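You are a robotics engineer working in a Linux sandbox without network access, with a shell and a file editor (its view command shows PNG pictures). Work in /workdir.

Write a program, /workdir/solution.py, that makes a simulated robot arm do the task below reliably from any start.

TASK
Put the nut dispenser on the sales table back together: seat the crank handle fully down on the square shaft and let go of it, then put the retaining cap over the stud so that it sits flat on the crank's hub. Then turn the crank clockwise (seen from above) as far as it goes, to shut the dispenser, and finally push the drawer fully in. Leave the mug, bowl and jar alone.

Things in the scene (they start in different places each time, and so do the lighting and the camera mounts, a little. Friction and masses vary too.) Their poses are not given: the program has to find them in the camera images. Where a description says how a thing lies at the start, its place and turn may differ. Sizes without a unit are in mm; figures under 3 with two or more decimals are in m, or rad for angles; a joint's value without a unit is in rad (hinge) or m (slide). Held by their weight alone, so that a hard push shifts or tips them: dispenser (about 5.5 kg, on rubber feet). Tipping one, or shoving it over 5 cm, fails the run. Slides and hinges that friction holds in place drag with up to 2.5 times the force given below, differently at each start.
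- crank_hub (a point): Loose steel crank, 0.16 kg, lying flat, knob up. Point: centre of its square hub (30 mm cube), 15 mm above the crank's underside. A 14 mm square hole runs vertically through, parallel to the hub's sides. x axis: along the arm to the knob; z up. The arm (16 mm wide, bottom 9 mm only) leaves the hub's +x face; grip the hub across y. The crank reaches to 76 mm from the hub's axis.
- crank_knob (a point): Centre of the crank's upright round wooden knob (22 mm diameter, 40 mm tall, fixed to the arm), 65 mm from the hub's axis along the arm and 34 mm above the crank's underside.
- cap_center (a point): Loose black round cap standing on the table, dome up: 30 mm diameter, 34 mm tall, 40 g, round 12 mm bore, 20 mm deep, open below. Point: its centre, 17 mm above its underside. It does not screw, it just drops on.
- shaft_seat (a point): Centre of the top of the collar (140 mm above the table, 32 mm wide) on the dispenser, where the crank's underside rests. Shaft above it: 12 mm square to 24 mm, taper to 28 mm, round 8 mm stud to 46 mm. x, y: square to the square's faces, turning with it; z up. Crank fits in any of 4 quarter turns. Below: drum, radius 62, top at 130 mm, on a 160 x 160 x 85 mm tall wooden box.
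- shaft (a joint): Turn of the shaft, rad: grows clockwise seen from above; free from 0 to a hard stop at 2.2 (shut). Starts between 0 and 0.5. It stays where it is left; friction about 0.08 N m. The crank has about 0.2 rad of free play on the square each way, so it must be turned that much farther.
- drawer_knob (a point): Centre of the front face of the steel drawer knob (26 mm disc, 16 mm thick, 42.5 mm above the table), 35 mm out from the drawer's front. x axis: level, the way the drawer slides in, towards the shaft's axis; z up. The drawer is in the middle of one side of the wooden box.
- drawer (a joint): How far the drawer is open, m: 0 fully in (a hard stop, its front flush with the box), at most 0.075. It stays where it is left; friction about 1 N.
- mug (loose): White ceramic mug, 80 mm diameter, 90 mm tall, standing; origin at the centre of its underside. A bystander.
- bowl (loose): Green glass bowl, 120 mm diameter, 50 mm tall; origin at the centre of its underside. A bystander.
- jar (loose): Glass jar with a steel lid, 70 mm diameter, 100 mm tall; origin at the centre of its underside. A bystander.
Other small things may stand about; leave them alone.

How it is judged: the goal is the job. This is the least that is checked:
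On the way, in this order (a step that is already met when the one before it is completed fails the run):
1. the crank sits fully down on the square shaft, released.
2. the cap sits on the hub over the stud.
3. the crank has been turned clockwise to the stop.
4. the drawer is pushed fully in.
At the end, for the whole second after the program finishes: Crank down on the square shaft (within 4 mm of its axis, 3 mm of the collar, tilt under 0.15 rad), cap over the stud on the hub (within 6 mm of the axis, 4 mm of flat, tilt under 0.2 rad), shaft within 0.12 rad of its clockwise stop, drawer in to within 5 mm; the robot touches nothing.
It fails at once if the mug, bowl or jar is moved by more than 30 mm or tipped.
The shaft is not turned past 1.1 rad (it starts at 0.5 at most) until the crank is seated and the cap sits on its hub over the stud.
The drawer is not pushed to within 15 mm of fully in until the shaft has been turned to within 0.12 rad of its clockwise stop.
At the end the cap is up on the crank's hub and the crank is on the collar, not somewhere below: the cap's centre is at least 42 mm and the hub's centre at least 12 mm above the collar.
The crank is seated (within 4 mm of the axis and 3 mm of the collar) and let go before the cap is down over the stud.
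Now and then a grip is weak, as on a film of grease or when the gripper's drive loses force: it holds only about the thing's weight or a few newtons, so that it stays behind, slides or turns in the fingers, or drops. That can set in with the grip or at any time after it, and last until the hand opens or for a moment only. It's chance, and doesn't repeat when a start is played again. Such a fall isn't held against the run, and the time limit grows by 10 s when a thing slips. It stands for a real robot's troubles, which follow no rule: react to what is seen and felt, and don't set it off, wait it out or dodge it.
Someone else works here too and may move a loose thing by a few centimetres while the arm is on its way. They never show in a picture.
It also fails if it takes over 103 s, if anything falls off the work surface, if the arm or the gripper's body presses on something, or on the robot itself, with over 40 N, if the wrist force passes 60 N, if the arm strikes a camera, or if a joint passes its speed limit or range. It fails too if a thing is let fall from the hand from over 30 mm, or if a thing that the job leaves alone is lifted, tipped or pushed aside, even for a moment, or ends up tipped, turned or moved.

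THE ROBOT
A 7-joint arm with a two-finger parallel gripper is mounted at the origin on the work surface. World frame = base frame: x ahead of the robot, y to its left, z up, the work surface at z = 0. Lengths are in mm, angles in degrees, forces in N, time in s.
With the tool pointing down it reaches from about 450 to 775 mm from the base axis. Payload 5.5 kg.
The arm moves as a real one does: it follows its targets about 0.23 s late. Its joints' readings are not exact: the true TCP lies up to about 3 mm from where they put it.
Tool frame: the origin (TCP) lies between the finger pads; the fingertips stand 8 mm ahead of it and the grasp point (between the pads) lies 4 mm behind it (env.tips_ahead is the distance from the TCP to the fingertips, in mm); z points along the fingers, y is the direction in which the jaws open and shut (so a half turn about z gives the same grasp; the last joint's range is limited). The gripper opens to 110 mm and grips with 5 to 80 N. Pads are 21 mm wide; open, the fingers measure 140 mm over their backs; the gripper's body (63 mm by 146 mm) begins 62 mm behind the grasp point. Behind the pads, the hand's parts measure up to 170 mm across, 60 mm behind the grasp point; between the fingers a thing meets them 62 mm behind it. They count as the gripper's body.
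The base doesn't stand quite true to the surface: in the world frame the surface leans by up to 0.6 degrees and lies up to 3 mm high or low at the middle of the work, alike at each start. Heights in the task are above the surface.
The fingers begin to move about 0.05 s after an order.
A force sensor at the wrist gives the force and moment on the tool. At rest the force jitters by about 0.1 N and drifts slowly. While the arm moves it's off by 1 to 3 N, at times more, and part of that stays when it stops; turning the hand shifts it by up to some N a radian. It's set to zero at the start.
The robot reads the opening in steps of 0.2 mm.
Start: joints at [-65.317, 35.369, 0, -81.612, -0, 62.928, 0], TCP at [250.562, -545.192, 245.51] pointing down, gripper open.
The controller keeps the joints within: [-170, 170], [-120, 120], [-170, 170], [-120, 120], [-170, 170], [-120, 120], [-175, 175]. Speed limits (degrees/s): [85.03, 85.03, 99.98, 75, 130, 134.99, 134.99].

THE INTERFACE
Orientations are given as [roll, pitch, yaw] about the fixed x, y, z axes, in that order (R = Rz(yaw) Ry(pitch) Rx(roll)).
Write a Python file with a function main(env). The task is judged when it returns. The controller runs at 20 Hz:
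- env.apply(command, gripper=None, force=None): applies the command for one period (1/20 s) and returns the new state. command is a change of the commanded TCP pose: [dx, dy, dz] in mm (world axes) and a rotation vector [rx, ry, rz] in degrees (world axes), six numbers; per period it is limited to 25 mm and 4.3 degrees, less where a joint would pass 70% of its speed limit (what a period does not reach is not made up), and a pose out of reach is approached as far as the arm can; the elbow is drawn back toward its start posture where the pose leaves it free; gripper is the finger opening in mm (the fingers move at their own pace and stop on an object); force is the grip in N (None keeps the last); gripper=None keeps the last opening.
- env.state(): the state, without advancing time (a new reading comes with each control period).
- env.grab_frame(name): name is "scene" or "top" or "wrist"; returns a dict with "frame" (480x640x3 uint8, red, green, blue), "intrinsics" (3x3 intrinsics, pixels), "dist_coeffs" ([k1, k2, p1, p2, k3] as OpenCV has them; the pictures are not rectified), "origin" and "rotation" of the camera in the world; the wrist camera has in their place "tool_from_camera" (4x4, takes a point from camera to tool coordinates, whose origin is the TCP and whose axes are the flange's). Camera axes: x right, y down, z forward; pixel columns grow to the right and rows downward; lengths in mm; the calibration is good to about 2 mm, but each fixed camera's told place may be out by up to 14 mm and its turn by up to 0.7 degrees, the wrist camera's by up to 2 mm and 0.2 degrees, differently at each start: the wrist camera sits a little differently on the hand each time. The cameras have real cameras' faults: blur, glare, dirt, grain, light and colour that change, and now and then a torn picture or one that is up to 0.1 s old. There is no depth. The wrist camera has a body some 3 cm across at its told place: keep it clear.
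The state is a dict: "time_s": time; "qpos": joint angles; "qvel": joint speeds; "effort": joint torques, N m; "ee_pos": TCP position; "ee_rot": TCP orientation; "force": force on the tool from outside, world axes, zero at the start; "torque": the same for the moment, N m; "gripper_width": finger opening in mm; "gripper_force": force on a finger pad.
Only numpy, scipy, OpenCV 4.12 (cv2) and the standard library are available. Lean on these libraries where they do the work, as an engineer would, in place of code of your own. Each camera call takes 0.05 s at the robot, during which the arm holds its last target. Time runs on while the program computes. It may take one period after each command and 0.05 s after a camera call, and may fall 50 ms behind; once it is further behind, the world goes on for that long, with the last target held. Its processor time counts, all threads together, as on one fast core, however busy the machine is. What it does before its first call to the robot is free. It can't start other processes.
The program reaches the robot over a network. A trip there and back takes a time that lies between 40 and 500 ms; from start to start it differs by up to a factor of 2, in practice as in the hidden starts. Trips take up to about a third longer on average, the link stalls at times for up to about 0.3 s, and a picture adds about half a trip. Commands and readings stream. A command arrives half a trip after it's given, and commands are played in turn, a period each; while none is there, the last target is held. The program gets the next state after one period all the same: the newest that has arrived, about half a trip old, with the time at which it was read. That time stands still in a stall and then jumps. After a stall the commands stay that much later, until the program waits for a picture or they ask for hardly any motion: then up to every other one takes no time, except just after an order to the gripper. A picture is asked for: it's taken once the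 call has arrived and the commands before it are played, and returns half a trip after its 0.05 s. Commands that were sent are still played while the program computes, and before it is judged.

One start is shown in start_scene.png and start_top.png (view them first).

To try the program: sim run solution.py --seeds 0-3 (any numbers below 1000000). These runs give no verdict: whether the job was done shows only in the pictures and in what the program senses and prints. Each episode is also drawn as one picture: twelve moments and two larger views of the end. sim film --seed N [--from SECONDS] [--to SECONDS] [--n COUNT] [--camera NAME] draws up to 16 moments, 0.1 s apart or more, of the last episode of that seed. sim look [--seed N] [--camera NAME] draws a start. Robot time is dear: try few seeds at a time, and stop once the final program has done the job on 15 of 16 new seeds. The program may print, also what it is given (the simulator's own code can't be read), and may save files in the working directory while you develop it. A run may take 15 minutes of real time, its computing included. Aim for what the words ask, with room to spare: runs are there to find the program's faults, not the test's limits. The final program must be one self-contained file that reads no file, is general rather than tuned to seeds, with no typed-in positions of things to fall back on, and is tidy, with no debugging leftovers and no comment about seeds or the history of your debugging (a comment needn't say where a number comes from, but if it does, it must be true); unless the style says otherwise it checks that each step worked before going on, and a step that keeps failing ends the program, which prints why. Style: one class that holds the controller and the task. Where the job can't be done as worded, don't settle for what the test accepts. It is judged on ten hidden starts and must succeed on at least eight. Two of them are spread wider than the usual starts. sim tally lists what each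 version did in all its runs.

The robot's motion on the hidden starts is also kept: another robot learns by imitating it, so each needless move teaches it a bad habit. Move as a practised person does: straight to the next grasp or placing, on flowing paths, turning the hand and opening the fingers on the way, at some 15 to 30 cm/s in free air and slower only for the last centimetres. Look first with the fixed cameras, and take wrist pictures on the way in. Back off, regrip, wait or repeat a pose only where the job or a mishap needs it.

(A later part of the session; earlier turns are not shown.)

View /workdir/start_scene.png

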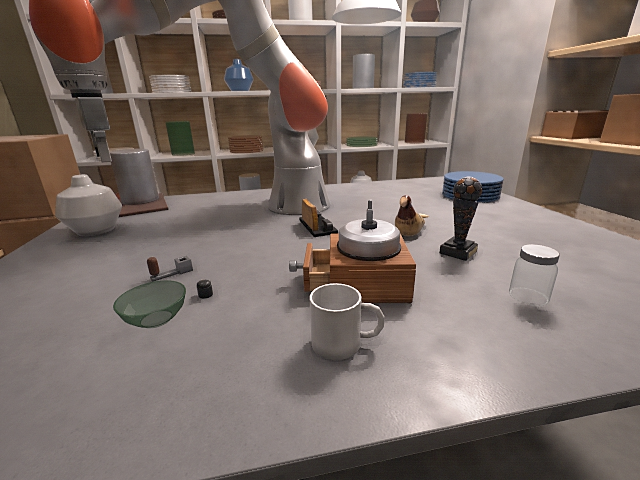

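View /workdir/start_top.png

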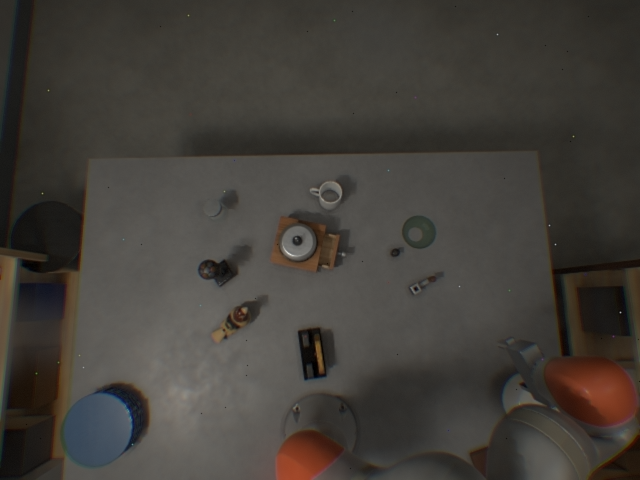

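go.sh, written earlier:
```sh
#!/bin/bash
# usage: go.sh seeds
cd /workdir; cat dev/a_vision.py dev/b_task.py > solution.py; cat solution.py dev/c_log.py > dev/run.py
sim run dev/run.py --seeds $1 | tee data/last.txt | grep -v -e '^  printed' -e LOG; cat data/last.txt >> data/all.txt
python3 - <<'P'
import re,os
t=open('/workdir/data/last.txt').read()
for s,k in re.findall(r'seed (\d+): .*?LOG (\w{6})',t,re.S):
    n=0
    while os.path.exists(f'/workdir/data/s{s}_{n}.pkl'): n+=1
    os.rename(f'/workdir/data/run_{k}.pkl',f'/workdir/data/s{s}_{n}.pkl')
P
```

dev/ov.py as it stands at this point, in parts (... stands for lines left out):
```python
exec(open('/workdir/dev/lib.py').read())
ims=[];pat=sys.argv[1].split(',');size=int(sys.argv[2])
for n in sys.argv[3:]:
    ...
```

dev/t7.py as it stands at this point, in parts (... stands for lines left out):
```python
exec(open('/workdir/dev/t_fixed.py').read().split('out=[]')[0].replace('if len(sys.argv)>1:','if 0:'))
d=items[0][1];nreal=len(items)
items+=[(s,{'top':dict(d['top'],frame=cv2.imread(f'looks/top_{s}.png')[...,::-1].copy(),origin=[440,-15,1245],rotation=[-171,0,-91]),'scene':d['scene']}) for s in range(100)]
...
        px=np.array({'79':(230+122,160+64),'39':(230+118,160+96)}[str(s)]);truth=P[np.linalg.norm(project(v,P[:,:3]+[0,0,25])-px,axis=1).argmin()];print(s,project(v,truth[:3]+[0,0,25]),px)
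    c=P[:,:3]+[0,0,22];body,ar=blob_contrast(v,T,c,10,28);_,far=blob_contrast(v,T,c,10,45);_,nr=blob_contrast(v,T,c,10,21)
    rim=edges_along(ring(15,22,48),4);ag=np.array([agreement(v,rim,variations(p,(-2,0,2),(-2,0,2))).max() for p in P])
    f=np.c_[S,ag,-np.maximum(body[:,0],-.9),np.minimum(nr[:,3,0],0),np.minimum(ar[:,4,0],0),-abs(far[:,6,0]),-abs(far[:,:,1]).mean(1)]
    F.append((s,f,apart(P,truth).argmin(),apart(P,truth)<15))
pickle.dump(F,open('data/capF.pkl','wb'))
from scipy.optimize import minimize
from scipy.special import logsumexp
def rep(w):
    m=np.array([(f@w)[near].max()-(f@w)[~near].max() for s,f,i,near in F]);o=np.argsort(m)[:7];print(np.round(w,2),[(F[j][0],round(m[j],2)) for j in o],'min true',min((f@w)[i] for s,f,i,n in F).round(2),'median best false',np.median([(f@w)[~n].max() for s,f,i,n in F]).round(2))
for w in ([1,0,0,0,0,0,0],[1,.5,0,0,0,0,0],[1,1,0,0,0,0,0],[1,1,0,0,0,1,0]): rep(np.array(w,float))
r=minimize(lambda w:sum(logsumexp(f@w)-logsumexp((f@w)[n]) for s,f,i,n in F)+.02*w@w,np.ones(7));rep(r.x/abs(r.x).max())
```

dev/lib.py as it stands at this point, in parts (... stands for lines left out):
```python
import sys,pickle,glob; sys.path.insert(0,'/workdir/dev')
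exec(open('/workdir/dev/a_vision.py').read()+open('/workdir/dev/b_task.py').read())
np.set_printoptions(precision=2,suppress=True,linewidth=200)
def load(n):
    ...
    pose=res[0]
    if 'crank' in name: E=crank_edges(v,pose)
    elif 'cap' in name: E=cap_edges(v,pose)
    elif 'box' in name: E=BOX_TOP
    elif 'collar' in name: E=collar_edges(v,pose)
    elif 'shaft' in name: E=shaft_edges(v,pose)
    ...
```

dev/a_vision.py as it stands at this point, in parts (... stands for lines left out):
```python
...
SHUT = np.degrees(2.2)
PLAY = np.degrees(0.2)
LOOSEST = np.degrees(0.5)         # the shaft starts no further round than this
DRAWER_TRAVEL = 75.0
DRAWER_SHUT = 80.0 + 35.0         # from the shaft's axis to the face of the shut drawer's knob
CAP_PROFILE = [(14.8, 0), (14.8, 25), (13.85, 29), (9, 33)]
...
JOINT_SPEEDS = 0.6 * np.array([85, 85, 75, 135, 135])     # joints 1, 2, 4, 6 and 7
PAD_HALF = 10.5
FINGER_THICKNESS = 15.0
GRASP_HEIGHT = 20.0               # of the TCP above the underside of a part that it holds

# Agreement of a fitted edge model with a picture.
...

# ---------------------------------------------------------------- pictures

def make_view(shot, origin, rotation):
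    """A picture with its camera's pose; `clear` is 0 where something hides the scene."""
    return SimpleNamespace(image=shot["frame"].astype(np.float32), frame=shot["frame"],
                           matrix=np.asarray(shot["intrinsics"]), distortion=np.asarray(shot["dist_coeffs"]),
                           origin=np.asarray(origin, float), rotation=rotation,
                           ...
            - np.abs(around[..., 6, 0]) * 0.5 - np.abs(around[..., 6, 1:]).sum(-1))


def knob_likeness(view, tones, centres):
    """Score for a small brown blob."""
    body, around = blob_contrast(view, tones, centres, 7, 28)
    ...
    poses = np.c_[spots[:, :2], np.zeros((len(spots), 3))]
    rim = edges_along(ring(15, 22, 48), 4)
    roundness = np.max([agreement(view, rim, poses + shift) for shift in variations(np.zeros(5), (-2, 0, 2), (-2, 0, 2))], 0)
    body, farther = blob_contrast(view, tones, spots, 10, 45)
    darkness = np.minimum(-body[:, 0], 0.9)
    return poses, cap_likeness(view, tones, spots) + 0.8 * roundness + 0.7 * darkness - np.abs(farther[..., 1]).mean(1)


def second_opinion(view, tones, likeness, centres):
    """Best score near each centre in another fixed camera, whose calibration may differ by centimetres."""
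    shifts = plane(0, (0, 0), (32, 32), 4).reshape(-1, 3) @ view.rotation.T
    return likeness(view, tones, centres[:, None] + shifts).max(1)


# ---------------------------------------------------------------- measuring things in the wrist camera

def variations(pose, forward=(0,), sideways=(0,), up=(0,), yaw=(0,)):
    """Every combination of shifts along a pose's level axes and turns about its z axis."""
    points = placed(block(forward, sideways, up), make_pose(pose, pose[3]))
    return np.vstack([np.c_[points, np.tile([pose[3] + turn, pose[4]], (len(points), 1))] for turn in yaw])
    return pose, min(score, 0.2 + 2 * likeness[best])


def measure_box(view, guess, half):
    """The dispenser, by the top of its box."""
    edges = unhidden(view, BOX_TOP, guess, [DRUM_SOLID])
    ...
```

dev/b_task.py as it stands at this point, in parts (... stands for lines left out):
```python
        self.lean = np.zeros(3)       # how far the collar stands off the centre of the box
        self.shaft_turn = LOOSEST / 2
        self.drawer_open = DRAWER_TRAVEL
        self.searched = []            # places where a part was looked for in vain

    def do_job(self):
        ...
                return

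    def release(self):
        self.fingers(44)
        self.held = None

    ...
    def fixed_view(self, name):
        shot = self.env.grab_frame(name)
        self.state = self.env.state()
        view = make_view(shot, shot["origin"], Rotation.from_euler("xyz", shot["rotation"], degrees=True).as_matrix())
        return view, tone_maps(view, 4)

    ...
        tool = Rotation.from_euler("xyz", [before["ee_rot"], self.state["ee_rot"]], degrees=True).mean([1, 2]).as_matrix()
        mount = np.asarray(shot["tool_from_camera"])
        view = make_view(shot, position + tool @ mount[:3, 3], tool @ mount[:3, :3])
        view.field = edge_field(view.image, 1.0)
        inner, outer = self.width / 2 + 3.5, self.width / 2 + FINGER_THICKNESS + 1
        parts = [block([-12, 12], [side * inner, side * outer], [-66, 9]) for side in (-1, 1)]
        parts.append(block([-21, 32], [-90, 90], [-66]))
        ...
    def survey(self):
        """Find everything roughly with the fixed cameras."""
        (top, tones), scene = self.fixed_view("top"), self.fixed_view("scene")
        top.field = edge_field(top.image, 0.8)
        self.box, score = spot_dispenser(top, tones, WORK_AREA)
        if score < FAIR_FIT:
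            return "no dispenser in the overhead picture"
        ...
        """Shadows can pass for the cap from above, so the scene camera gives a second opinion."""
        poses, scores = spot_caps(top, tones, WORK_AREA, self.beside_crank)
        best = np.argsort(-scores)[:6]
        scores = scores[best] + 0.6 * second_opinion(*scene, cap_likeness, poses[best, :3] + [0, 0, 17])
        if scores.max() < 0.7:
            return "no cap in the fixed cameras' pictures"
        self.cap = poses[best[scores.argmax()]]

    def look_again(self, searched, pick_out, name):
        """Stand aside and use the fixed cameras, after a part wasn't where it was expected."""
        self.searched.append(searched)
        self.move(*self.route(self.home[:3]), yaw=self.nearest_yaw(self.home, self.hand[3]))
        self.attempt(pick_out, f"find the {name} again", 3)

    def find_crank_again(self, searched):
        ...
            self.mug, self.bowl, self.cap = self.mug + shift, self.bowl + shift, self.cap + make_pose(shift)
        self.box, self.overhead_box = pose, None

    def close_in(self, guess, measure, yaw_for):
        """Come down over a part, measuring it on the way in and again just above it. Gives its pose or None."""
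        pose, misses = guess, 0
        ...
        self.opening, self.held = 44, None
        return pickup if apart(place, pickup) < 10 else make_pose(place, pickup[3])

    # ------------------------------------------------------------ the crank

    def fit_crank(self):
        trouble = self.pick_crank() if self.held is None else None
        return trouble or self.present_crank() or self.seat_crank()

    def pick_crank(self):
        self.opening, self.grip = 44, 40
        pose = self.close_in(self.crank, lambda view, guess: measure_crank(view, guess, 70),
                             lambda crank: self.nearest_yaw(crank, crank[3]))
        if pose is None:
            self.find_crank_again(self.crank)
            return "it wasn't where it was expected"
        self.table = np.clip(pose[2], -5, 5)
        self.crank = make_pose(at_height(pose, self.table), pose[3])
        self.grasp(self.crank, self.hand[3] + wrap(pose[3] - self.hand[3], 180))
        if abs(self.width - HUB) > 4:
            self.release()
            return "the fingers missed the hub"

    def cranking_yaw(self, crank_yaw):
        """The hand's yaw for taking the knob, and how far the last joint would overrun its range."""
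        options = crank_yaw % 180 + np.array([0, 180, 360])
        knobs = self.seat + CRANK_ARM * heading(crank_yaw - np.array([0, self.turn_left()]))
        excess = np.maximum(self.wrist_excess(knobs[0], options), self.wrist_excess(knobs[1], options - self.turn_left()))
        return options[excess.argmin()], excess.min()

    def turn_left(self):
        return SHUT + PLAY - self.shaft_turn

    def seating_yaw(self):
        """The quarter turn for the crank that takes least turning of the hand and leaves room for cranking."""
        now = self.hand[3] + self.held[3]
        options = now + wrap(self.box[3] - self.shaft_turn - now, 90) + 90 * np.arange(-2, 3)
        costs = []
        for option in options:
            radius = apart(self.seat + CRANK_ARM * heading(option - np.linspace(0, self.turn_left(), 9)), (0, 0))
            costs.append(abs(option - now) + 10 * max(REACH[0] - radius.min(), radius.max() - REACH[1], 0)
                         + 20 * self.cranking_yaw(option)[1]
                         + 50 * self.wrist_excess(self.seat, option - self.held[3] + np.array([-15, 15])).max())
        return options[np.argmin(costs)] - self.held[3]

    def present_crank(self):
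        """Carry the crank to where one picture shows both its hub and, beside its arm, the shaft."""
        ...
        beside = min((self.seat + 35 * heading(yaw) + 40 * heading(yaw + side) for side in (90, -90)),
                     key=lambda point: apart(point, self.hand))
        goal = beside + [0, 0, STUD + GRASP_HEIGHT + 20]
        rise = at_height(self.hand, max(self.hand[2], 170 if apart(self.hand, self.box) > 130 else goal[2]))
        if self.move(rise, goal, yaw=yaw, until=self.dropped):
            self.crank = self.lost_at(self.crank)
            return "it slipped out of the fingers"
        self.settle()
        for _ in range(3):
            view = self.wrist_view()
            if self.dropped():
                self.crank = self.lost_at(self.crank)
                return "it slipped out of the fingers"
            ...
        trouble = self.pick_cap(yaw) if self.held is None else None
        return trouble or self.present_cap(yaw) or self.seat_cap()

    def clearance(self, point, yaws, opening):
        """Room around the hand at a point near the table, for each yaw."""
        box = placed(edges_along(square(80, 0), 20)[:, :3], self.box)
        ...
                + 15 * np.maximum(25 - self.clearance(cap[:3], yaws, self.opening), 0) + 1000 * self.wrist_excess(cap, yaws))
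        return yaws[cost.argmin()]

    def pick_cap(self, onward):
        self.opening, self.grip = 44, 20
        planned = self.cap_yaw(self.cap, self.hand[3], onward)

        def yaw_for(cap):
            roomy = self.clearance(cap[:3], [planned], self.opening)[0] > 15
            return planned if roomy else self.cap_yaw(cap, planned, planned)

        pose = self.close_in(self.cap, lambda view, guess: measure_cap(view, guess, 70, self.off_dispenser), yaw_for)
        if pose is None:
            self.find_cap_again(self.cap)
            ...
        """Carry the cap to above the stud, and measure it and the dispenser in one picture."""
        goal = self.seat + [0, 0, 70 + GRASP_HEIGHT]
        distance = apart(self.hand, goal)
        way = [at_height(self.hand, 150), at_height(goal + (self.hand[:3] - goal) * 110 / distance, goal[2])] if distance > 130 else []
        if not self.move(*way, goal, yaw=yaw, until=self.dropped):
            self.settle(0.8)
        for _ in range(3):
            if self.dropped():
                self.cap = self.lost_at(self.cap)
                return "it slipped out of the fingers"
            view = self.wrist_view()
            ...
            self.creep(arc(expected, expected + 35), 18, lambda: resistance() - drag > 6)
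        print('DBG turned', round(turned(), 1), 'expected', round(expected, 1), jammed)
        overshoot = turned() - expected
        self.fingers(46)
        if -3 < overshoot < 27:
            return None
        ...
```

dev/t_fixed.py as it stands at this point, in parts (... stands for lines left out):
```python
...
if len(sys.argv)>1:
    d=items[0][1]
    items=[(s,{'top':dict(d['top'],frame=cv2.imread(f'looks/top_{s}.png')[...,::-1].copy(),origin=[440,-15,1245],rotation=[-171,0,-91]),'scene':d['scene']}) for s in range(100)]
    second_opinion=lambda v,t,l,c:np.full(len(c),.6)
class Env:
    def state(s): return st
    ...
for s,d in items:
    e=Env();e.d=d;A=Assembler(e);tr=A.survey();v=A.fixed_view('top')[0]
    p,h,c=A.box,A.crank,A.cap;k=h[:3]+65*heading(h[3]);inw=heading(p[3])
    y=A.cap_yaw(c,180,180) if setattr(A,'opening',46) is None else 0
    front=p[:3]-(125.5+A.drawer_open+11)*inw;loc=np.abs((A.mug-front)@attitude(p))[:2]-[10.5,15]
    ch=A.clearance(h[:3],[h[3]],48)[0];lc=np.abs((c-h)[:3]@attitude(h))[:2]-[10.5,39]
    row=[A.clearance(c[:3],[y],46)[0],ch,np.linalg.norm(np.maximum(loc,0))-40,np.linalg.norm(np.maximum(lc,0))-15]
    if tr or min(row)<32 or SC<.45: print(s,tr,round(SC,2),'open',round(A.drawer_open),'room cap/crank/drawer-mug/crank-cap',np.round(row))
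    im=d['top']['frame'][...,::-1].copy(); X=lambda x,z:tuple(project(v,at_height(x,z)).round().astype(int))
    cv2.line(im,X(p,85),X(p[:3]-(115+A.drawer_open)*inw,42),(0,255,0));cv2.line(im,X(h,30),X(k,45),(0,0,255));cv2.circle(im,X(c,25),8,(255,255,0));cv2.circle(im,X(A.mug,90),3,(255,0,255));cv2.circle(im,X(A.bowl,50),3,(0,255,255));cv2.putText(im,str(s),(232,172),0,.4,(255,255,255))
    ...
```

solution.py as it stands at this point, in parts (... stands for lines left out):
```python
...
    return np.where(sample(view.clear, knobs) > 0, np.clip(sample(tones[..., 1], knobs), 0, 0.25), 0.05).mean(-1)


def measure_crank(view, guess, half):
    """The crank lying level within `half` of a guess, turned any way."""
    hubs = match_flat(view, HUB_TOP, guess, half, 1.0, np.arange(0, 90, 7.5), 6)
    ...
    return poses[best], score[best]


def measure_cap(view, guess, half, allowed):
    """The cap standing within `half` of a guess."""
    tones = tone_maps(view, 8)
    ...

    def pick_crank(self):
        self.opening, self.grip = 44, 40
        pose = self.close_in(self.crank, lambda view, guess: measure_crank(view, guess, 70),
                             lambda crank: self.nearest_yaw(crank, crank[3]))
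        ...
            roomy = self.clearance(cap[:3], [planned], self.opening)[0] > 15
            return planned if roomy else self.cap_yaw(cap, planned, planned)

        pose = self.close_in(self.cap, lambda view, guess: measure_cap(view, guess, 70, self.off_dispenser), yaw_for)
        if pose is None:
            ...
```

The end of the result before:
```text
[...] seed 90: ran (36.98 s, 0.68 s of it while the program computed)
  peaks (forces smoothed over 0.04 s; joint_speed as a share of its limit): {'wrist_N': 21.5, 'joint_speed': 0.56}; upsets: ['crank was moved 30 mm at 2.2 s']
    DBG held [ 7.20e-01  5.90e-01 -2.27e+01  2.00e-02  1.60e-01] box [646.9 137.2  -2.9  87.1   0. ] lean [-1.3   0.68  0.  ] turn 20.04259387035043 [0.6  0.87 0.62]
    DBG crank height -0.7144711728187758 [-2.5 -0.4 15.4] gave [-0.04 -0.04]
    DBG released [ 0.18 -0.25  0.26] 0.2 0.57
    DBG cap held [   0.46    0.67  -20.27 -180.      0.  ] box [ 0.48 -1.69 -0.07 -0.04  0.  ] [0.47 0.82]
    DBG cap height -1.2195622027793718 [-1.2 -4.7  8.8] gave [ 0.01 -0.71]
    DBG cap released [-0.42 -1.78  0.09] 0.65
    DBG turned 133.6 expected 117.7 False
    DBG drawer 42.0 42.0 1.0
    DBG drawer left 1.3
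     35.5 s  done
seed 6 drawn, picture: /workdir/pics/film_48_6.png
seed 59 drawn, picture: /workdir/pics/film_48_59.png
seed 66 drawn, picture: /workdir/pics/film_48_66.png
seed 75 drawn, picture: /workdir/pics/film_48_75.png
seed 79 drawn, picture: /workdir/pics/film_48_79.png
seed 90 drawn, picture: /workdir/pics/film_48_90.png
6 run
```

```bash
cd /workdir; python3 - <<'E'
exec(open('/workdir/dev/lib.py').read())
ims=[]
for n in ('75','79','59','66'):
    for name,v,a,r,t in meas(n):
        if name in('measure_crank','measure_cap') and not(n=='66' and 'crank' in name) and not (n=='59' and 'cap' in name)and not (n=='79' and 'crank' in name):
            print(n,name,v.state['time_s'],v.state['ee_pos'],a[0],r)
            im=v.frame[...,::-1].copy();E=(crank_edges if 'crank' in name else cap_edges)(v,r[0])
            for p in project(v,placed(E[:,:3],r[0])): cv2.circle(im,tuple(p.round().astype(int)),1,(0,255,0),-1)
            cv2.putText(im,f'{n} {r[1]:.2f}',(5,25),0,.8,(0,255,255),2);ims.append(cv2.resize(im,(480,360)))
sheet(ims,4);trace(75,5.3,6)
E
```

View /workdir/pics/z.png

```text
75 measure_crank 2.4333 [ 545.42 -387.89  133.71] [ 567.5 -375.     0. ] (array([ 581.2 , -372.71,   -0.28,   75.2 ,    0.  ]), 0.3116235570974313)
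75 measure_crank 3.7417 [ 581.15 -372.68   75.14] [ 581.2  -372.71    0.  ] (array([ 608.22, -362.62,   -0.7 ,   70.86,    0.  ]), 0.6000321206269968)
75 measure_crank 4.8417 [ 607.94 -362.7    75.01] [ 608.22 -362.62    0.  ] (array([ 607.57, -362.39,   -1.4 ,   71.97,    0.  ]), 0.5505092428154441)
79 measure_cap 14.4333 [526.89 295.07 147.79] [525.83 308.81  -2.66] (array([567.58, 330.65,  -2.66,   0.  ,   0.  ]), 0.09166119810240524)
79 measure_cap 14.925 [525.9  308.52 122.85] [525.83 308.81  -2.66] (array([570.02, 335.89,  -2.66,   0.  ,   0.  ]), 0.18533334376951197)
79 measure_cap 15.1583 [525.88 308.74 122.45] [525.83 308.81  -2.66] (array([569.92, 336.31,  -2.66,   0.  ,   0.  ]), 0.15567193902767132)
59 measure_crank 2.6583 [ 585.71 -403.14  130.99] [ 602.5 -395.     0. ] (array([ 602.98, -398.26,    0.18,  224.42,    0.  ]), 0.5101417005918671)
59 measure_crank 3.8583 [ 602.93 -398.24   75.36] [ 602.98 -398.26    0.  ] (array([ 602.29, -397.84,   -0.5 ,  223.42,    0.  ]), 0.5739975244414183)
66 measure_cap 15.9 [ 706.56 -121.77  133.99] [ 712.51 -133.66   -2.78] (array([ 705.54, -136.46,   -2.78,    0.  ,    0.  ]), 0.42685658809188215)
66 measure_cap 17.0 [ 705.58 -136.38   72.66] [ 705.54 -136.46   -2.78] (array([ 706.19, -138.5 ,   -2.78,    0.  ,    0.  ]), np.float32(0.46304846))
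5.34 [ 0.   0.  -3.9  0. ] [ 608.03 -362.58   66.15] F [ 0.  -0.6 -0.1] w 43.9 0.0 44 40
5.39 [ 0.    0.   -1.31  0.  ] [ 607.84 -362.49   62.92] F [ 0.4  0.1 -0.3] w 43.9 0.0 44 40
5.45 [0. 0. 0. 0.] [ 607.74 -362.45   60.16] F [-0.4 -0.3 -0.4] w 43.9 0.0 44 40
5.50 [0. 0. 0. 0.] [ 607.79 -362.43   58.03] F [-0.  -0.6  1.1] w 43.9 0.0 44 40
5.53 [0. 0. 0. 0.] [ 607.8  -362.45   56.6 ] F [ 0.  -1.   1.6] w 43.9 0.0 44 40
5.60 [0. 0. 0. 0.] [ 607.83 -362.54   50.41] F [-0.1 -0.7  1.7] w 43.9 0.0 44 40
5.62 [0. 0. 0. 0.] [ 607.88 -362.5    47.8 ] F [ 0.7 -0.   1.3] w 43.9 0.2 44 40
5.70 [0. 0. 0. 0.] [ 607.9  -362.52   39.23] F [ 0.9 -0.6  2.3] w 43.9 0.8 44 40
5.76 [0. 0. 0. 0.] [ 607.82 -362.48   33.  ] F [ 1.7 -0.8  2.2] w 43.9 1.0 44 40
5.81 [0. 0. 0. 0.] [ 607.71 -362.51   28.79] F [-0.8 -0.5  3.6] w 43.9 1.7 44 40
5.85 [0. 0. 0. 0.] [ 607.75 -362.5    26.26] F [-2.6  1.  28.3] w 44.1 15.1 44 40
```

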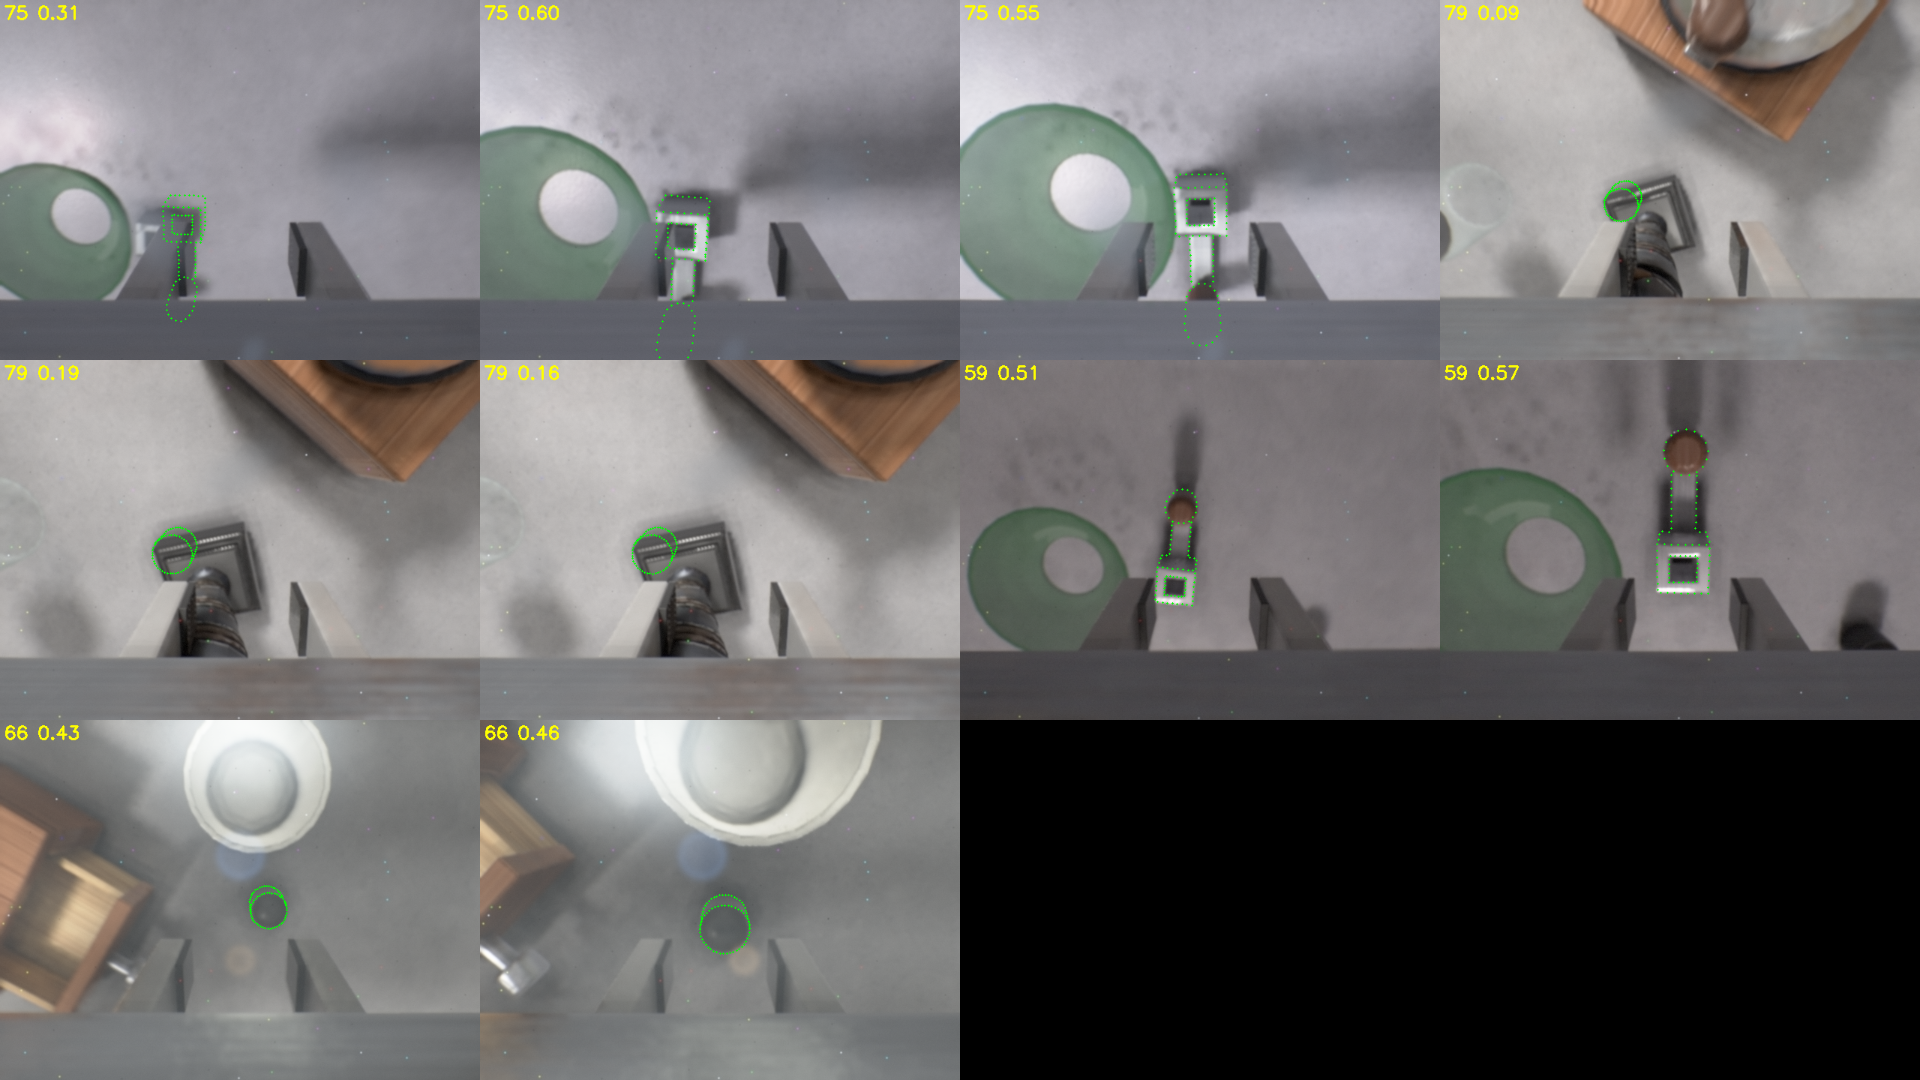

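```bash
cd /workdir; python3 - <<'E'
s=open('/workdir/dev/t7.py').read()
s=s.replace("f=np.c_[S,ag,-np.maximum(body[:,0],-.9),np.minimum(nr[:,3,0],0),np.minimum(ar[:,4,0],0),-abs(far[:,6,0]),-abs(far[:,:,1]).mean(1)]",
"""sc=so(*A.fixed_view('scene'),cap_likeness,P[:,:3]+[0,0,17]) if k<nreal else np.zeros(len(P))
    g=sample(T,project(v,c[:,None]+np.vstack([ring(r,0,20) for r in (26,34,42,50)])))[...,0]
    f=np.c_[cap_likeness(v,T,c),ag,-np.maximum(body[:,0],-.9),-abs(far[:,:,1]).mean(1),sc,np.clip(np.sort(g,1)[:,:12].mean(1)-body[:,0],-.3,.5),-(g<.85*body[:,:1]).mean(1)]""")
s=s.replace("for w in ([1,0,0,0,0,0,0],[1,.5,0,0,0,0,0],[1,1,0,0,0,0,0],[1,1,0,0,0,1,0])","for w in ([1,.8,.7,1,.6,0,0],[1,.8,.7,1,0,0,0],[1,.8,.7,1,.3,0,2],[.6,.8,1,1,.3,0,2])")
s=s.replace("round(m[j],2)","float(round(m[j],2))")
open('/workdir/dev/t7.py','w').write(s+"""
for s,f,i,n in F:
    if str(s) in('79','39','88'):
        o=np.argsort(-(f@[1,.8,.7,1,.6,0,0]))[:4];print(s);print(np.c_[f[o],n[o]])
""")
E
OMP_NUM_THREADS=1 python3 dev/t7.py
```

```text
39 [346.68 256.63] [348 256]
79 [353.04 225.61] [352 224]
39 [346.15 256.82] [348 256]
79 [352.97 225.44] [352 224]
[1.  0.8 0.7 1.  0.6 0.  0. ] [('79', -0.3), (79, -0.07), (39, -0.05), (88, 0.05), (11, 0.29), ('39', 0.31), (76, 0.34)] min true 0.82 median best false 1.01
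[1.  0.8 0.7 1.  0.  0.  0. ] [(79, -0.07), (39, -0.05), ('39', -0.04), (88, 0.05), ('79', 0.08), ('22', 0.17), (11, 0.29)] min true 0.82 median best false 0.95
[1.  0.8 0.7 1.  0.3 0.  2. ] [(88, -0.1), (79, -0.02), (39, -0.0), ('79', 0.08), ('39', 0.21), ('22', 0.37), (73, 0.43)] min true 0.82 median best false 0.81
[0.6 0.8 1.  1.  0.3 0.  2. ] [(88, -0.07), (39, -0.03), (79, 0.17), ('39', 0.18), ('22', 0.23), ('79', 0.23), (76, 0.39)] min true 0.81 median best false 0.88
[0.49 1.   0.67 0.3  0.2  0.78 0.39] [(88, -0.09), (39, 0.03), (79, 0.11), ('79', 0.12), ('39', 0.18), ('22', 0.3), (76, 0.35)] min true 0.97 median best false 0.96
39
[[ 0.21  0.58  0.23 -0.    0.89  0.18 -0.    1.  ]
 [ 0.22  0.55  0.33 -0.01  0.3   0.08 -0.04  0.  ]
 [ 0.1   0.33  0.29 -0.03  0.4   0.01 -0.17  0.  ]
 [-0.02  0.32  0.28 -0.02  0.53 -0.01 -0.17  0.  ]]
79
[[ 0.33  0.41  0.75 -0.02  0.77 -0.13 -0.2   0.  ]
 [ 0.35  0.81  0.52 -0.11  0.62 -0.02 -0.11  0.  ]
 [ 0.4   0.67  0.46 -0.01  0.42  0.07 -0.07  0.  ]
 [ 0.25  0.58  0.88 -0.01 -0.    0.25 -0.01  1.  ]]
39
[[ 0.22  0.55  0.34 -0.01  0.    0.09 -0.03  0.  ]
 [ 0.21  0.59  0.22 -0.    0.    0.17 -0.    1.  ]
 [ 0.26  0.44  0.34 -0.03  0.   -0.02 -0.1   0.  ]
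 [ 0.25  0.41  0.28 -0.06  0.    0.09 -0.03  0.  ]]
79
[[ 0.43  0.69  0.5  -0.01  0.    0.11 -0.05  0.  ]
 [ 0.34  0.82  0.53 -0.11  0.    0.02 -0.09  0.  ]
 [ 0.2   0.58  0.84 -0.01  0.    0.22 -0.03  1.  ]
 [ 0.36  0.47  0.75 -0.03  0.   -0.13 -0.23  0.  ]]
88
[[ 0.37  0.76  0.52 -0.11  0.    0.02 -0.07  1.  ]
 [ 0.44  0.49  0.52 -0.02  0.    0.37 -0.    0.  ]
 [ 0.35  0.24  0.62 -0.02  0.    0.02 -0.16  0.  ]
 [ 0.05  0.4   0.68 -0.17  0.    0.22 -0.    0.  ]]
```

```bash
cd /workdir; python3 - <<'E'
s=open('/workdir/dev/a_vision.py').read()
def rep(a,b):
    global s
    assert a in s,a
    s=s.replace(a,b)
a=s.index("    body, farther = blob_contrast(view, tones, spots, 10, 45)");b=s.index('# ---------------------------------------------------------------- measuring things in the wrist')
s=s[:a]+'''    body, farther = blob_contrast(view, tones, spots, 10, 45)
    darkness = np.minimum(-body[:, 0], 0.9)
    around = sample(tones[..., 0], project(view, spots[:, None] + np.vstack([ring(r, 0, 20) for r in (26, 34, 42, 50)])))
    stands_out = np.clip(np.sort(around, 1)[:, :12].mean(1) - body[:, 0], -0.3, 0.5)
    return poses, (0.5 * cap_likeness(view, tones, spots) + 0.8 * roundness + 0.7 * darkness + stands_out
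                   - 0.5 * np.abs(farther[..., 1]).mean(1))


def second_opinion(view, tones, centres):
    """Best likeness to the cap near each centre in another fixed camera, which may be out by centimetres."""
    shifts = plane(0, (0, 0), (32, 32), 4).reshape(-1, 3) @ view.rotation.T
    return cap_likeness(view, tones, centres[:, None] + shifts).max(1)


'''+s[b:]
a=s.index('def second_opinion(view, tones, likeness');b=s.index('# ---------------------------------------------------------------- measuring things in the wrist')
# drop the older generic helper
a2=s.index('def second_opinion(view, tones, likeness');b2=s.index('\n\n\n',a2)+3
s=s[:a2]+s[b2:]
a=s.index('def knob_likeness');b=s.index('\n\n\n',a)+3
s=s[:a]+s[b:]
rep('''    """A picture with its camera's pose; `clear` is 0 where something hides the scene."""
    return SimpleNamespace(image=shot["frame"].astype(np.float32), frame=shot["frame"],''','''    """A picture with its edges and its camera's pose; `clear` is 0 where something hides the scene."""
    image = shot["frame"].astype(np.float32)
    return SimpleNamespace(image=image, frame=shot["frame"], field=edge_field(image, blur),''')
rep("def make_view(shot, origin, rotation):","def make_view(shot, origin, rotation, blur=1.0):")
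rep('''def measure_box(''','''def measure_rim(view, guess, radius, height):
    """A round vessel near a guess, by its rim."""
    rim = edges_along(ring(radius - 0.5, height, 64), 4)
    poses = match_flat(view, rim, guess, 36, 2.0, [0.0], 3)
    return max((fit_edges(view, rim, pose, [4, 4, 0, 0, 0], (6, 3)) for pose in poses), key=lambda fit: fit[1])


def measure_box(''')
rep("DRAWER_TRAVEL =","MUG = 40.0, 90.0                  # radius and height of the rim\nBOWL = 60.0, 50.0\nDRAWER_TRAVEL =")
rep("GRASP_HEIGHT =","OPEN = 44.0                       # the fingers' opening around a part\nGRASP_HEIGHT =")
open('/workdir/dev/a_vision.py','w').write(s)

s=open('/workdir/dev/b_task.py').read()
rep("""        view = make_view(shot, shot["origin"], Rotation.from_euler("xyz", shot["rotation"], degrees=True).as_matrix())""","""        view = make_view(shot, shot["origin"], Rotation.from_euler("xyz", shot["rotation"], degrees=True).as_matrix(), 0.8)""")
rep("        view.field = edge_field(view.image, 1.0)\n","")
rep("        top.field = edge_field(top.image, 0.8)\n","")
rep("inner, outer = self.width / 2 + 3.5, self.width / 2 + FINGER_THICKNESS + 1","inner, outer = self.width / 2 + (-1.5 if self.held is None else 3.5), self.width / 2 + FINGER_THICKNESS + 1")
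a=s.index("        scores = scores[best] + 0.6");b=s.index("    def look_again")
s=s[:a]+'''        poses, scores = poses[best], scores[best] + 0.3 * second_opinion(*scene, poses[best, :3] + [0, 0, 17])
        if scores.max() < 0.6:
            return "no cap in the fixed cameras' pictures"
        self.cap = poses[scores.argmax()]
        if np.any((scores > scores.max() - 0.25) & (apart(poses, self.cap) > 50)):
            self.doubtful.add("cap")

'''+s[b:]
rep("""        self.searched.append(searched)
""","""        self.searched.append(searched)
        self.doubtful.add(name)
""")
rep("        self.searched = []            # places","        self.doubtful = set()         # parts whose place is so unsure that they are first looked for from high up\n        self.searched = []            # places")
a=s.index("    def close_in");b=s.index("    # ------------------------------------------------------------ the crank")
s=s[:a]+'''    def sight_from_above(self, guess, measure):
        """Look over a wide patch of the table from above everything on it. Gives the part's pose or None."""
        goal = at_height(guess, 255)
        self.move(*self.route(goal), yaw=self.nearest_yaw(goal, self.hand[3]))
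        for _ in range(2):
            self.settle(10)
            pose, score = measure(self.wrist_view(), at_height(guess, self.table), 160)
            if score > FAIR_FIT:
                return pose
            self.move(goal + 60 * heading(self.hand[3]))
        return None

    def close_in(self, name, pose, measure, yaw_for):
        """Come down over a part, measuring it on the way in and again just above it. Gives its pose or None."""
        if name in self.doubtful:
            self.doubtful.remove(name)
            pose = self.sight_from_above(pose, measure)
        misses = 0
        for look in range(6):
            if pose is None or misses == 3:
                break
            goal = at_height(pose, self.table + (75 if look and not misses else 125)) + 25 * misses * heading(self.hand[3])
            self.move(*self.route(goal), yaw=yaw_for(pose), final_speed=0 if look else 100)
            if look:
                self.settle(6)
            view = self.wrist_view()
            found, score = measure(view, at_height(pose, self.table), 70)
            if score < FAIR_FIT:
                misses += 1
                continue
            shift, pose = apart(found, pose), found
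            if look:
                self.measure_neighbours(view, pose, name)
                if not misses and shift < 25 and abs(yaw_for(pose) - self.hand[3]) < 15:
                    return pose
            misses = 0
        return None

    def measure_neighbours(self, view, part, name):
        """Bring up to date the things that may be in the way of the hand."""
        for vessel, rim, near in (("bowl", BOWL, 135), ("mug", MUG, 140)):
            if apart(getattr(self, vessel), part) < near:
                pose, score = measure_rim(view, at_height(getattr(self, vessel), self.table), *rim)
                if score > CLEAR_FIT:
                    setattr(self, vessel, pose[:3])
        if name == "crank" and apart(self.cap, part) < 100:
            pose, score = measure_cap(view, at_height(self.cap, self.table), 45, lambda poses: apart(poses, part) > 28)
            if score > CLEAR_FIT:
                self.cap = pose

    def clearance(self, point, yaws, mind_cap=False):
        """Room around the open hand at a point near the table, for each yaw."""
        box = placed(edges_along(square(80, 0), 15)[:, :3], self.box)
        front = -80 - self.drawer_open
        drawer = placed(np.vstack([block(np.linspace(-80, front, 5), np.linspace(-58, 58, 9), [0]),
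                                   block([front - 18, front - 35], [-13, 0, 13], [0])]), self.box)
        tall = np.vstack([self.mug + ring(MUG[0] + 2, 0, 32), box])
        low = [self.mug + ring(MUG[0] + 26, 0, 32), self.bowl + ring(BOWL[0], 0, 48), box, drawer]
        low += [self.cap[:3] + ring(CAP_WIDTH / 2, 0)] * mind_cap

        def gap(obstacles, half):
            local = np.abs((obstacles - point[:3]) @ attitude(np.outer(yaws, [0, 0, 0, 1, 0])))[..., :2] - half
            return (np.linalg.norm(np.maximum(local, 0), axis=2) + np.minimum(local.max(2), 0)).min(1)

        return np.minimum(gap(tall, (32, 85)), gap(np.vstack(low), (PAD_HALF, OPEN / 2 + FINGER_THICKNESS)))

    def roomy_yaw(self, point, start, onward, mind_cap=False):
        """The yaw for taking a round thing: clear of its neighbours, and on the way from one yaw to the next."""
        yaws = np.arange(-30, 390, 3.0)
        cost = (np.abs(yaws - start) + np.abs(yaws - onward) + 0.2 * np.abs(yaws - (start + onward) / 2)
                + 15 * np.maximum(25 - self.clearance(point, yaws, mind_cap), 0) + 1000 * self.wrist_excess(point, yaws))
        return yaws[cost.argmin()]

    def grasp(self, pose, yaw):
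        """Go straight down on a part and close the fingers."""
        self.move(pose[:3] + [0, 0, GRASP_HEIGHT + 38], pose[:3] + [0, 0, GRASP_HEIGHT], yaw=yaw, speed=170, blend=12)
        self.settle(3)
        self.fingers(0)
        self.held = make_pose([0, 0, -GRASP_HEIGHT], 180 * round((pose[3] - yaw) / 180))

    def lift_off(self, height):
        """Points that take a held part up, first out from under the bowl's rim if it stands there."""
        here = self.hand[:3]
        overlap = BOWL[0] + 22 - apart(here, self.bowl)
        if overlap < 0 or here[2] > BOWL[1]:
            return [at_height(here, max(here[2], height))]
        aside = here + overlap * heading(bearing(here - self.bowl))
        return [aside + [0, 0, 4], aside + [0, 0, 10], at_height(aside, height)]

    def lost(self, name, pickup):
        """Note that a part has slipped out, and give the pose near which it should have landed."""
        self.opening, self.held = OPEN, None
        if self.position[2] < 110:
            return pickup
        self.doubtful.add(name)
        return make_pose(at_height(self.position, self.table), pickup[3])

'''+s[b:]
s=s.replace("self.lost_at(self.crank)",'self.lost("crank", self.crank)').replace("self.lost_at(self.cap)",'self.lost("cap", self.cap)')
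a=s.index("    def pick_crank");b=s.index("    def cranking_yaw")
s=s[:a]+'''    def pick_crank(self):
        self.opening, self.grip = OPEN, 40
        pose = self.close_in("crank", self.crank, measure_crank, lambda crank: self.nearest_yaw(crank, crank[3]))
        if pose is None:
            self.find_crank_again(self.crank)
            return "it wasn't where it was expected"
        self.table = np.clip(pose[2], -5, 5)
        self.crank = make_pose(at_height(pose, self.table), pose[3])
        if self.clearance(pose, [pose[3]], True)[0] < 4:
            self.slide_crank_clear()
            return "there was no room for the fingers, so it has been slid clear"
        self.grasp(self.crank, self.hand[3] + wrap(pose[3] - self.hand[3], 180))
        if abs(self.width - HUB) > 4:
            self.release()
            return "the fingers missed the hub"

    def slide_crank_clear(self):
        """Take the crank by its knob and slide it to where there is room around its hub."""
        knob = self.crank[:3] + CRANK_ARM * heading(self.crank[3])
        yaw = self.roomy_yaw(knob, self.hand[3], self.hand[3], True)

        def room(shift):
            return min(self.clearance(self.crank[:3] + shift, [self.crank[3]], True)[0],
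                       self.clearance(knob + shift, [yaw], True)[0] + 10, apart(knob + shift, (0, 0)) - REACH[0] + 35)

        shift = max(ring(38, 0, 24), key=lambda shift: room(shift) + 0.5 * room(shift / 2))
        self.move(knob + [0, 0, 80], knob + [0, 0, 42], yaw=yaw, speed=170, blend=12)
        self.settle(3)
        self.fingers(0)
        self.move(knob + [0, 0, 44], knob + shift + [0, 0, 44], speed=100, blend=1)
        self.settle(3)
        self.release()
        self.move(knob + shift + [0, 0, 80], speed=170, final_speed=100)
        self.crank = self.crank + make_pose(shift)

'''+s[b:]
rep("""        rise = at_height(self.hand, max(self.hand[2], 170 if apart(self.hand, self.box) > 130 else goal[2]))
        if self.move(rise, goal, yaw=yaw, until=self.dropped):""","""        if self.move(*self.lift_off(170 if apart(self.hand, self.box) > 130 else goal[2]), goal, yaw=yaw, until=self.dropped):""")
a=s.index("    def clearance(self, point, yaws, opening)");b=s.index("    def pick_cap")
s=s[:a]+s[b:]
rep("""        self.opening, self.grip = 44, 20
        planned = self.cap_yaw(self.cap, self.hand[3], onward)""","""        self.opening, self.grip = OPEN, 20
        planned = self.roomy_yaw(self.cap, self.hand[3], onward)""")
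rep("self.clearance(cap[:3], [planned], self.opening)[0] > 15","self.clearance(cap, [planned])[0] > 15")
s=s.replace("self.cap_yaw(","self.roomy_yaw(")
rep("self.close_in(self.cap, lambda view, guess: measure_cap(view, guess, 70, self.off_dispenser), yaw_for)",'self.close_in("cap", self.cap, lambda *where: measure_cap(*where, self.off_dispenser), yaw_for)')
rep("way = [at_height(self.hand, 150), at_height","way = [*self.lift_off(150), at_height")
rep("self.fingers(44)","self.fingers(OPEN)");rep("self.fingers(46)","self.fingers(OPEN)")
open('/workdir/dev/b_task.py','w').write(s)
s=open('/workdir/dev/t_fixed.py').read()
s=s.replace("lambda v,t,l,c:","lambda v,t,c:").replace("y=A.cap_yaw(c,180,180) if setattr(A,'opening',46) is None else 0","y=A.roomy_yaw(c,180,180)").replace(",[h[3]],48)",",[h[3]])").replace(",[y],46)",",[y])").replace("if tr or min(row)<32 or SC<.45: print(s,tr,","if tr or A.doubtful or min(row)<10 or SC<.45: print(s,tr,A.doubtful,")
open('/workdir/dev/t_fixed.py','w').write(s)
s=open('/workdir/dev/lib.py').read()
s=s.replace("    elif 'box' in name","    elif 'rim' in name: E=edges_along(ring(args[1],args[2],64),6)\n    elif 'box' in name")
open('/workdir/dev/lib.py','w').write(s)
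E
export OMP_NUM_THREADS=1; python3 dev/t_fixed.py; python3 dev/t_fixed.py all;  dev/go.sh 75,79,11,76
```

```text
22 None 0.73 open 65 room cap/crank/drawer-mug/crank-cap [ 75. 121.  48.  22.]
66 None 0.74 open 59 room cap/crank/drawer-mug/crank-cap [ 13. 147. 109. 168.]
68 None 0.65 open 59 room cap/crank/drawer-mug/crank-cap [ 28. 163. 175. 236.]
75 None 0.69 open 57 room cap/crank/drawer-mug/crank-cap [ 27.   1.  28. 237.]
76 None 0.39 open 46 room cap/crank/drawer-mug/crank-cap [113. 171. 242.  47.]
79 None 0.71 open 43 room cap/crank/drawer-mug/crank-cap [ 28.  44. 267. 535.]
83 None 0.61 open 48 room cap/crank/drawer-mug/crank-cap [ 25.  59. 197.  49.]
8 None 0.74 open 51 room cap/crank/drawer-mug/crank-cap [ 25. 187. 218. 302.]
9 None 0.57 open 63 room cap/crank/drawer-mug/crank-cap [ 30. 114. 102.  72.]
31 None 0.44 open 41 room cap/crank/drawer-mug/crank-cap [ 26.  39. 180. 164.]
64 None 0.82 open 40 room cap/crank/drawer-mug/crank-cap [ 25.  87. 235.  19.]
0 None 0.63 open 64 room cap/crank/drawer-mug/crank-cap [ 25. 113. 233. 152.]
5 None 0.57 open 49 room cap/crank/drawer-mug/crank-cap [ 25.  51.  73. 109.]
6 None 0.7 open 55 room cap/crank/drawer-mug/crank-cap [ 25. 243. 178. 217.]
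8 None 0.75 open 50 room cap/crank/drawer-mug/crank-cap [ 25. 183. 215. 297.]
9 None 0.59 open 59 room cap/crank/drawer-mug/crank-cap [ 26. 110.  95.  73.]
13 None 0.7 open 60 room cap/crank/drawer-mug/crank-cap [ 26. 149. 230.  93.]
14 None 0.65 open 53 room cap/crank/drawer-mug/crank-cap [106.  30.  96.  65.]
17 None 0.7 open 49 room cap/crank/drawer-mug/crank-cap [ 28. 100. 155.  67.]
21 None 0.77 open 65 room cap/crank/drawer-mug/crank-cap [ 26.  52. 221.  81.]
22 None 0.72 open 66 room cap/crank/drawer-mug/crank-cap [ 74. 121.  50.  21.]
25 None 0.58 open 42 room cap/crank/drawer-mug/crank-cap [ 27.  90. 277.  29.]
26 None 0.66 open 50 room cap/crank/drawer-mug/crank-cap [ 23. 118. 118. 152.]
31 None 0.45 open 39 room cap/crank/drawer-mug/crank-cap [ 25.  33. 186. 158.]
32 None 0.66 open 65 room cap/crank/drawer-mug/crank-cap [ 21.  73. 150. 207.]
33 None 0.83 open 50 room cap/crank/drawer-mug/crank-cap [ 49.  25. 206.  36.]
37 None 0.78 open 51 room cap/crank/drawer-mug/crank-cap [ 26. 143. 199. 155.]
39 None 0.72 open 59 room cap/crank/drawer-mug/crank-cap [-30. 116.  37. 317.]
45 None 0.67 open 60 room cap/crank/drawer-mug/crank-cap [ 34.  23. 196. 226.]
50 None 0.51 open 59 room cap/crank/drawer-mug/crank-cap [ 85.  13.  95. 162.]
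55 None 0.73 open 55 room cap/crank/drawer-mug/crank-cap [ 26. 174. 153. 249.]
57 None 0.79 open 43 room cap/crank/drawer-mug/crank-cap [ 31. 267. 136. 222.]
59 None 0.72 open 44 room cap/crank/drawer-mug/crank-cap [132.   0.  66.  78.]
62 None 0.72 open 62 room cap/crank/drawer-mug/crank-cap [ 25.  86. 161. 243.]
64 None 0.77 open 42 room cap/crank/drawer-mug/crank-cap [ 20.  89. 241.  19.]
66 None 0.74 open 60 room cap/crank/drawer-mug/crank-cap [ 15. 148. 111. 172.]
68 None 0.63 open 58 room cap/crank/drawer-mug/crank-cap [ 27. 173. 175. 215.]
69 None 0.64 open 58 room cap/crank/drawer-mug/crank-cap [ 29. 105. 108. 188.]
75 None 0.68 open 56 room cap/crank/drawer-mug/crank-cap [ 27.   1.  28. 235.]
76 None 0.39 open 50 room cap/crank/drawer-mug/crank-cap [121. 175. 261.  47.]
79 None 0.7 open 44 room cap/crank/drawer-mug/crank-cap [ 97.  47. 271. -15.]
80 None 0.71 open 43 room cap/crank/drawer-mug/crank-cap [ 25.  40. 102. 119.]
83 None 0.63 open 49 room cap/crank/drawer-mug/crank-cap [ 27.  61. 197.  49.]
87 None 0.58 open 43 room cap/crank/drawer-mug/crank-cap [ 77.  93. 139.  24.]
88 None 0.69 open 42 room cap/crank/drawer-mug/crank-cap [ -2. 168. 235. 174.]
89 None 0.65 open 64 room cap/crank/drawer-mug/crank-cap [ 31. 186. 195. 169.]
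90 None 0.77 open 41 room cap/crank/drawer-mug/crank-cap [55. 91. 79. 13.]
92 None 0.77 open 60 room cap/crank/drawer-mug/crank-cap [ 46.  32. 300. 143.]
94 None 0.76 open 47 room cap/crank/drawer-mug/crank-cap [ 25.  95. 108. 124.]
seed 75: stopped at 5.75 s: the force at the wrist passed 60 N (5.75 s, 0.33 s of it while the program computed)
  peaks (forces smoothed over 0.04 s; joint_speed as a share of its limit): {'wrist_N': 62.92, 'joint_speed': 0.39}; upsets: ['crank was moved 33 mm at 1.8 s']
seed 79: stopped at 19.39 s: the program stopped with an error, or used up its computing time (19.39 s, 0.59 s of it while the program computed)
  peaks (forces smoothed over 0.04 s; joint_speed as a share of its limit): {'wrist_N': 26.32, 'joint_speed': 0.46}; upsets: ['crank was moved 28 mm at 1.9 s']
    Traceback (most recent call last):
      File "/workdir/dev/run.py", line 1267, in main
        _main(Proxy())
        ~~~~~^^^^^^^^^
      File "/workdir/dev/run.py", line 1236, in main
        assembler.do_job()
        ~~~~~~~~~~~~~~~~^^
      File "/workdir/dev/run.py", line 623, in do_job
        self.attempt(self.fit_cap, "put the cap on", 5)
        ~~~~~~~~~~~~^^^^^^^^^^^^^^^^^^^^^^^^^^^^^^^^^^^
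      File "/workdir/dev/run.py", line 631, in attempt
        trouble = step()
      File "/workdir/dev/run.py", line 1062, in fit_cap
        trouble = self.pick_cap(yaw) if self.held is None else None
                  ~~~~~~~~~~~~~^^^^^
      File "/workdir/dev/run.py", line 1097, in pick_cap
        self.find_cap_again(self.cap)
        ~~~~~~~~~~~~~~~~~~~^^^^^^^^^^
      File "/workdir/dev/run.py", line 869, in find_cap_again
        self.look_again(searched, lambda: self.pick_out_cap(*self.fixed_view("top"), self.fixed_view("scene")), "cap")
        ~~~~~~~~~~~~~~~^^^^^^^^^^^^^^^^^^^^^^^^^^^^^^^^^^^^^^^^^^^^^^^^^^^^^^^^^^^^^^^^^^^^^^^^^^^^^^^^^^^^^^^^^^^^^^^
      File "/workdir/dev/run.py", line 863, in look_again
        self.attempt(pick_out, f"find the {name} again", 3)
        ~~~~~~~~~~~~^^^^^^^^^^^^^^^^^^^^^^^^^^^^^^^^^^^^^^^
      File "/workdir/dev/run.py", line 631, in attempt
        trouble = step()
      File "/workdir/dev/run.py", line 869, in <lambda>
        self.look_again(searched, lambda: self.pick_out_cap(*self.fixed_view("top"), self.fixed_view("scene")), "cap")
                                          ~~~~~~~~~~~~~~~~~^^^^^^^^^^^^^^^^^^^^^^^^^^^^^^^^^^^^^^^^^^^^^^^^^^^
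      File "/workdir/dev/run.py", line 852, in pick_out_cap
        poses, scores = spot_caps(top, tones, WORK_AREA, self.beside_crank)
                        ~~~~~~~~~^^^^^^^^^^^^^^^^^^^^^^^^^^^^^^^^^^^^^^^^^^
      File "/workdir/dev/run.py", line 411, in spot_caps
        roundness = np.max([agreement(view, rim, poses + shift) for shift in variations(np.zeros(5), (-2, 0, 2), (-2, 0, 2))], 0)
                            ~~~~~~~~~^^^^^^^^^^^^^^^^^^^^^^^^^^
      File "/workdir/dev/run.py", line 221, in agreement
        votes = (sample(view.field, pixels) * doubled(along)).sum(-1) * weights
                        ^^^^^^^^^^
    AttributeError: 'types.SimpleNamespace' object has no attribute 'field'
    DBG held [ -0.74  -0.22 -20.43  -0.03   0.  ] box [528.8 130.4  -4.8  74.9   0. ] lean [-0.46  0.62  0.  ] turn 0.48070894757064764 [0.6  0.66 0.51]
    DBG crank height 1.2267149999114508 [-5.3 -2.3 23.2] gave [-0.03 -0.36]
    DBG released [-0.62 -0.66  1.22] -0.9 0.58
seed 11: ran (40.23 s, 0.57 s of it while the program computed)
  peaks (forces smoothed over 0.04 s; joint_speed as a share of its limit): {'wrist_N': 25.52, 'joint_speed': 0.55}
    DBG held [ 3.090e+00  1.490e+00 -2.779e+01  2.000e-02  3.300e-01] box [501.4 128.6  -2.8  74.8   0. ] lean [-0.71  0.44  0.  ] turn 6.033753360496206 [0.51 0.79 0.65]
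    DBG crank height None [-0.1  0.1 -1.1] gave [-1.95  0.52]
    DBG released [ 0.44  0.2  -0.14] 1.4 0.65
    DBG cap held [-2.000e-02  9.700e-01 -1.887e+01 -1.800e+02  0.000e+00] box [ 5.03  2.08 -0.48 -0.06  0.  ] [0.53 0.82]
    DBG cap height -2.485259718509269 [ 3.2 -3.4 13.1] gave [ 0.35 -0.61]
    DBG cap released [ 0.76 -0.9  -0.95] 0.72
    DBG turned 149.1 expected 132.9 False
    DBG drawer 64.0 -2.0 1.18
    DBG drawer left 3.9
     38.6 s  done
seed 76: ran (35.82 s, 0.59 s of it while the program computed)
  peaks (forces smoothed over 0.04 s; joint_speed as a share of its limit): {'wrist_N': 25.62, 'joint_speed': 0.57}; upsets: ['crank was moved 20 mm at 2.2 s']
    DBG held [-5.400e-01 -2.400e-01 -2.069e+01  1.799e+02  8.000e-02] box [488.  227.5  -2.   96.4   0. ] lean [-1.55  0.12  0.  ] turn 0.5425625474789513 [0.53 0.71 0.54]
    DBG crank height -0.5109228554725291 [-5.2 -2.6 22.8] gave [ 0.02 -0.35]
    DBG released [ 0.49 -0.15 -0.49] -0.9 0.5
    DBG cap held [   0.78   -0.45  -19.55 -180.      0.  ] box [-1.18 -4.21 -0.03  0.13  0.  ] [0.47 0.77]
    DBG cap height -0.32156374311898617 [-2.1  0.1 14.9] gave [0.07 0.02]
    DBG cap released [ 0.22 -0.65 -2.89] 0.66
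    DBG turned 149.4 expected 136.0 False
    DBG drawer 43.0 46.0 0.92
    DBG drawer left -0.3
     34.3 s  done
seed 11 drawn, picture: /workdir/pics/film_52_11.png
seed 75 drawn, picture: /workdir/pics/film_52_75.png
seed 76 drawn, picture: /workdir/pics/film_52_76.png
seed 79 drawn, picture: /workdir/pics/film_52_79.png
4 run
Traceback (most recent call last):
  File "<stdin>", line 22, in <module>
ValueError: substring not found
```

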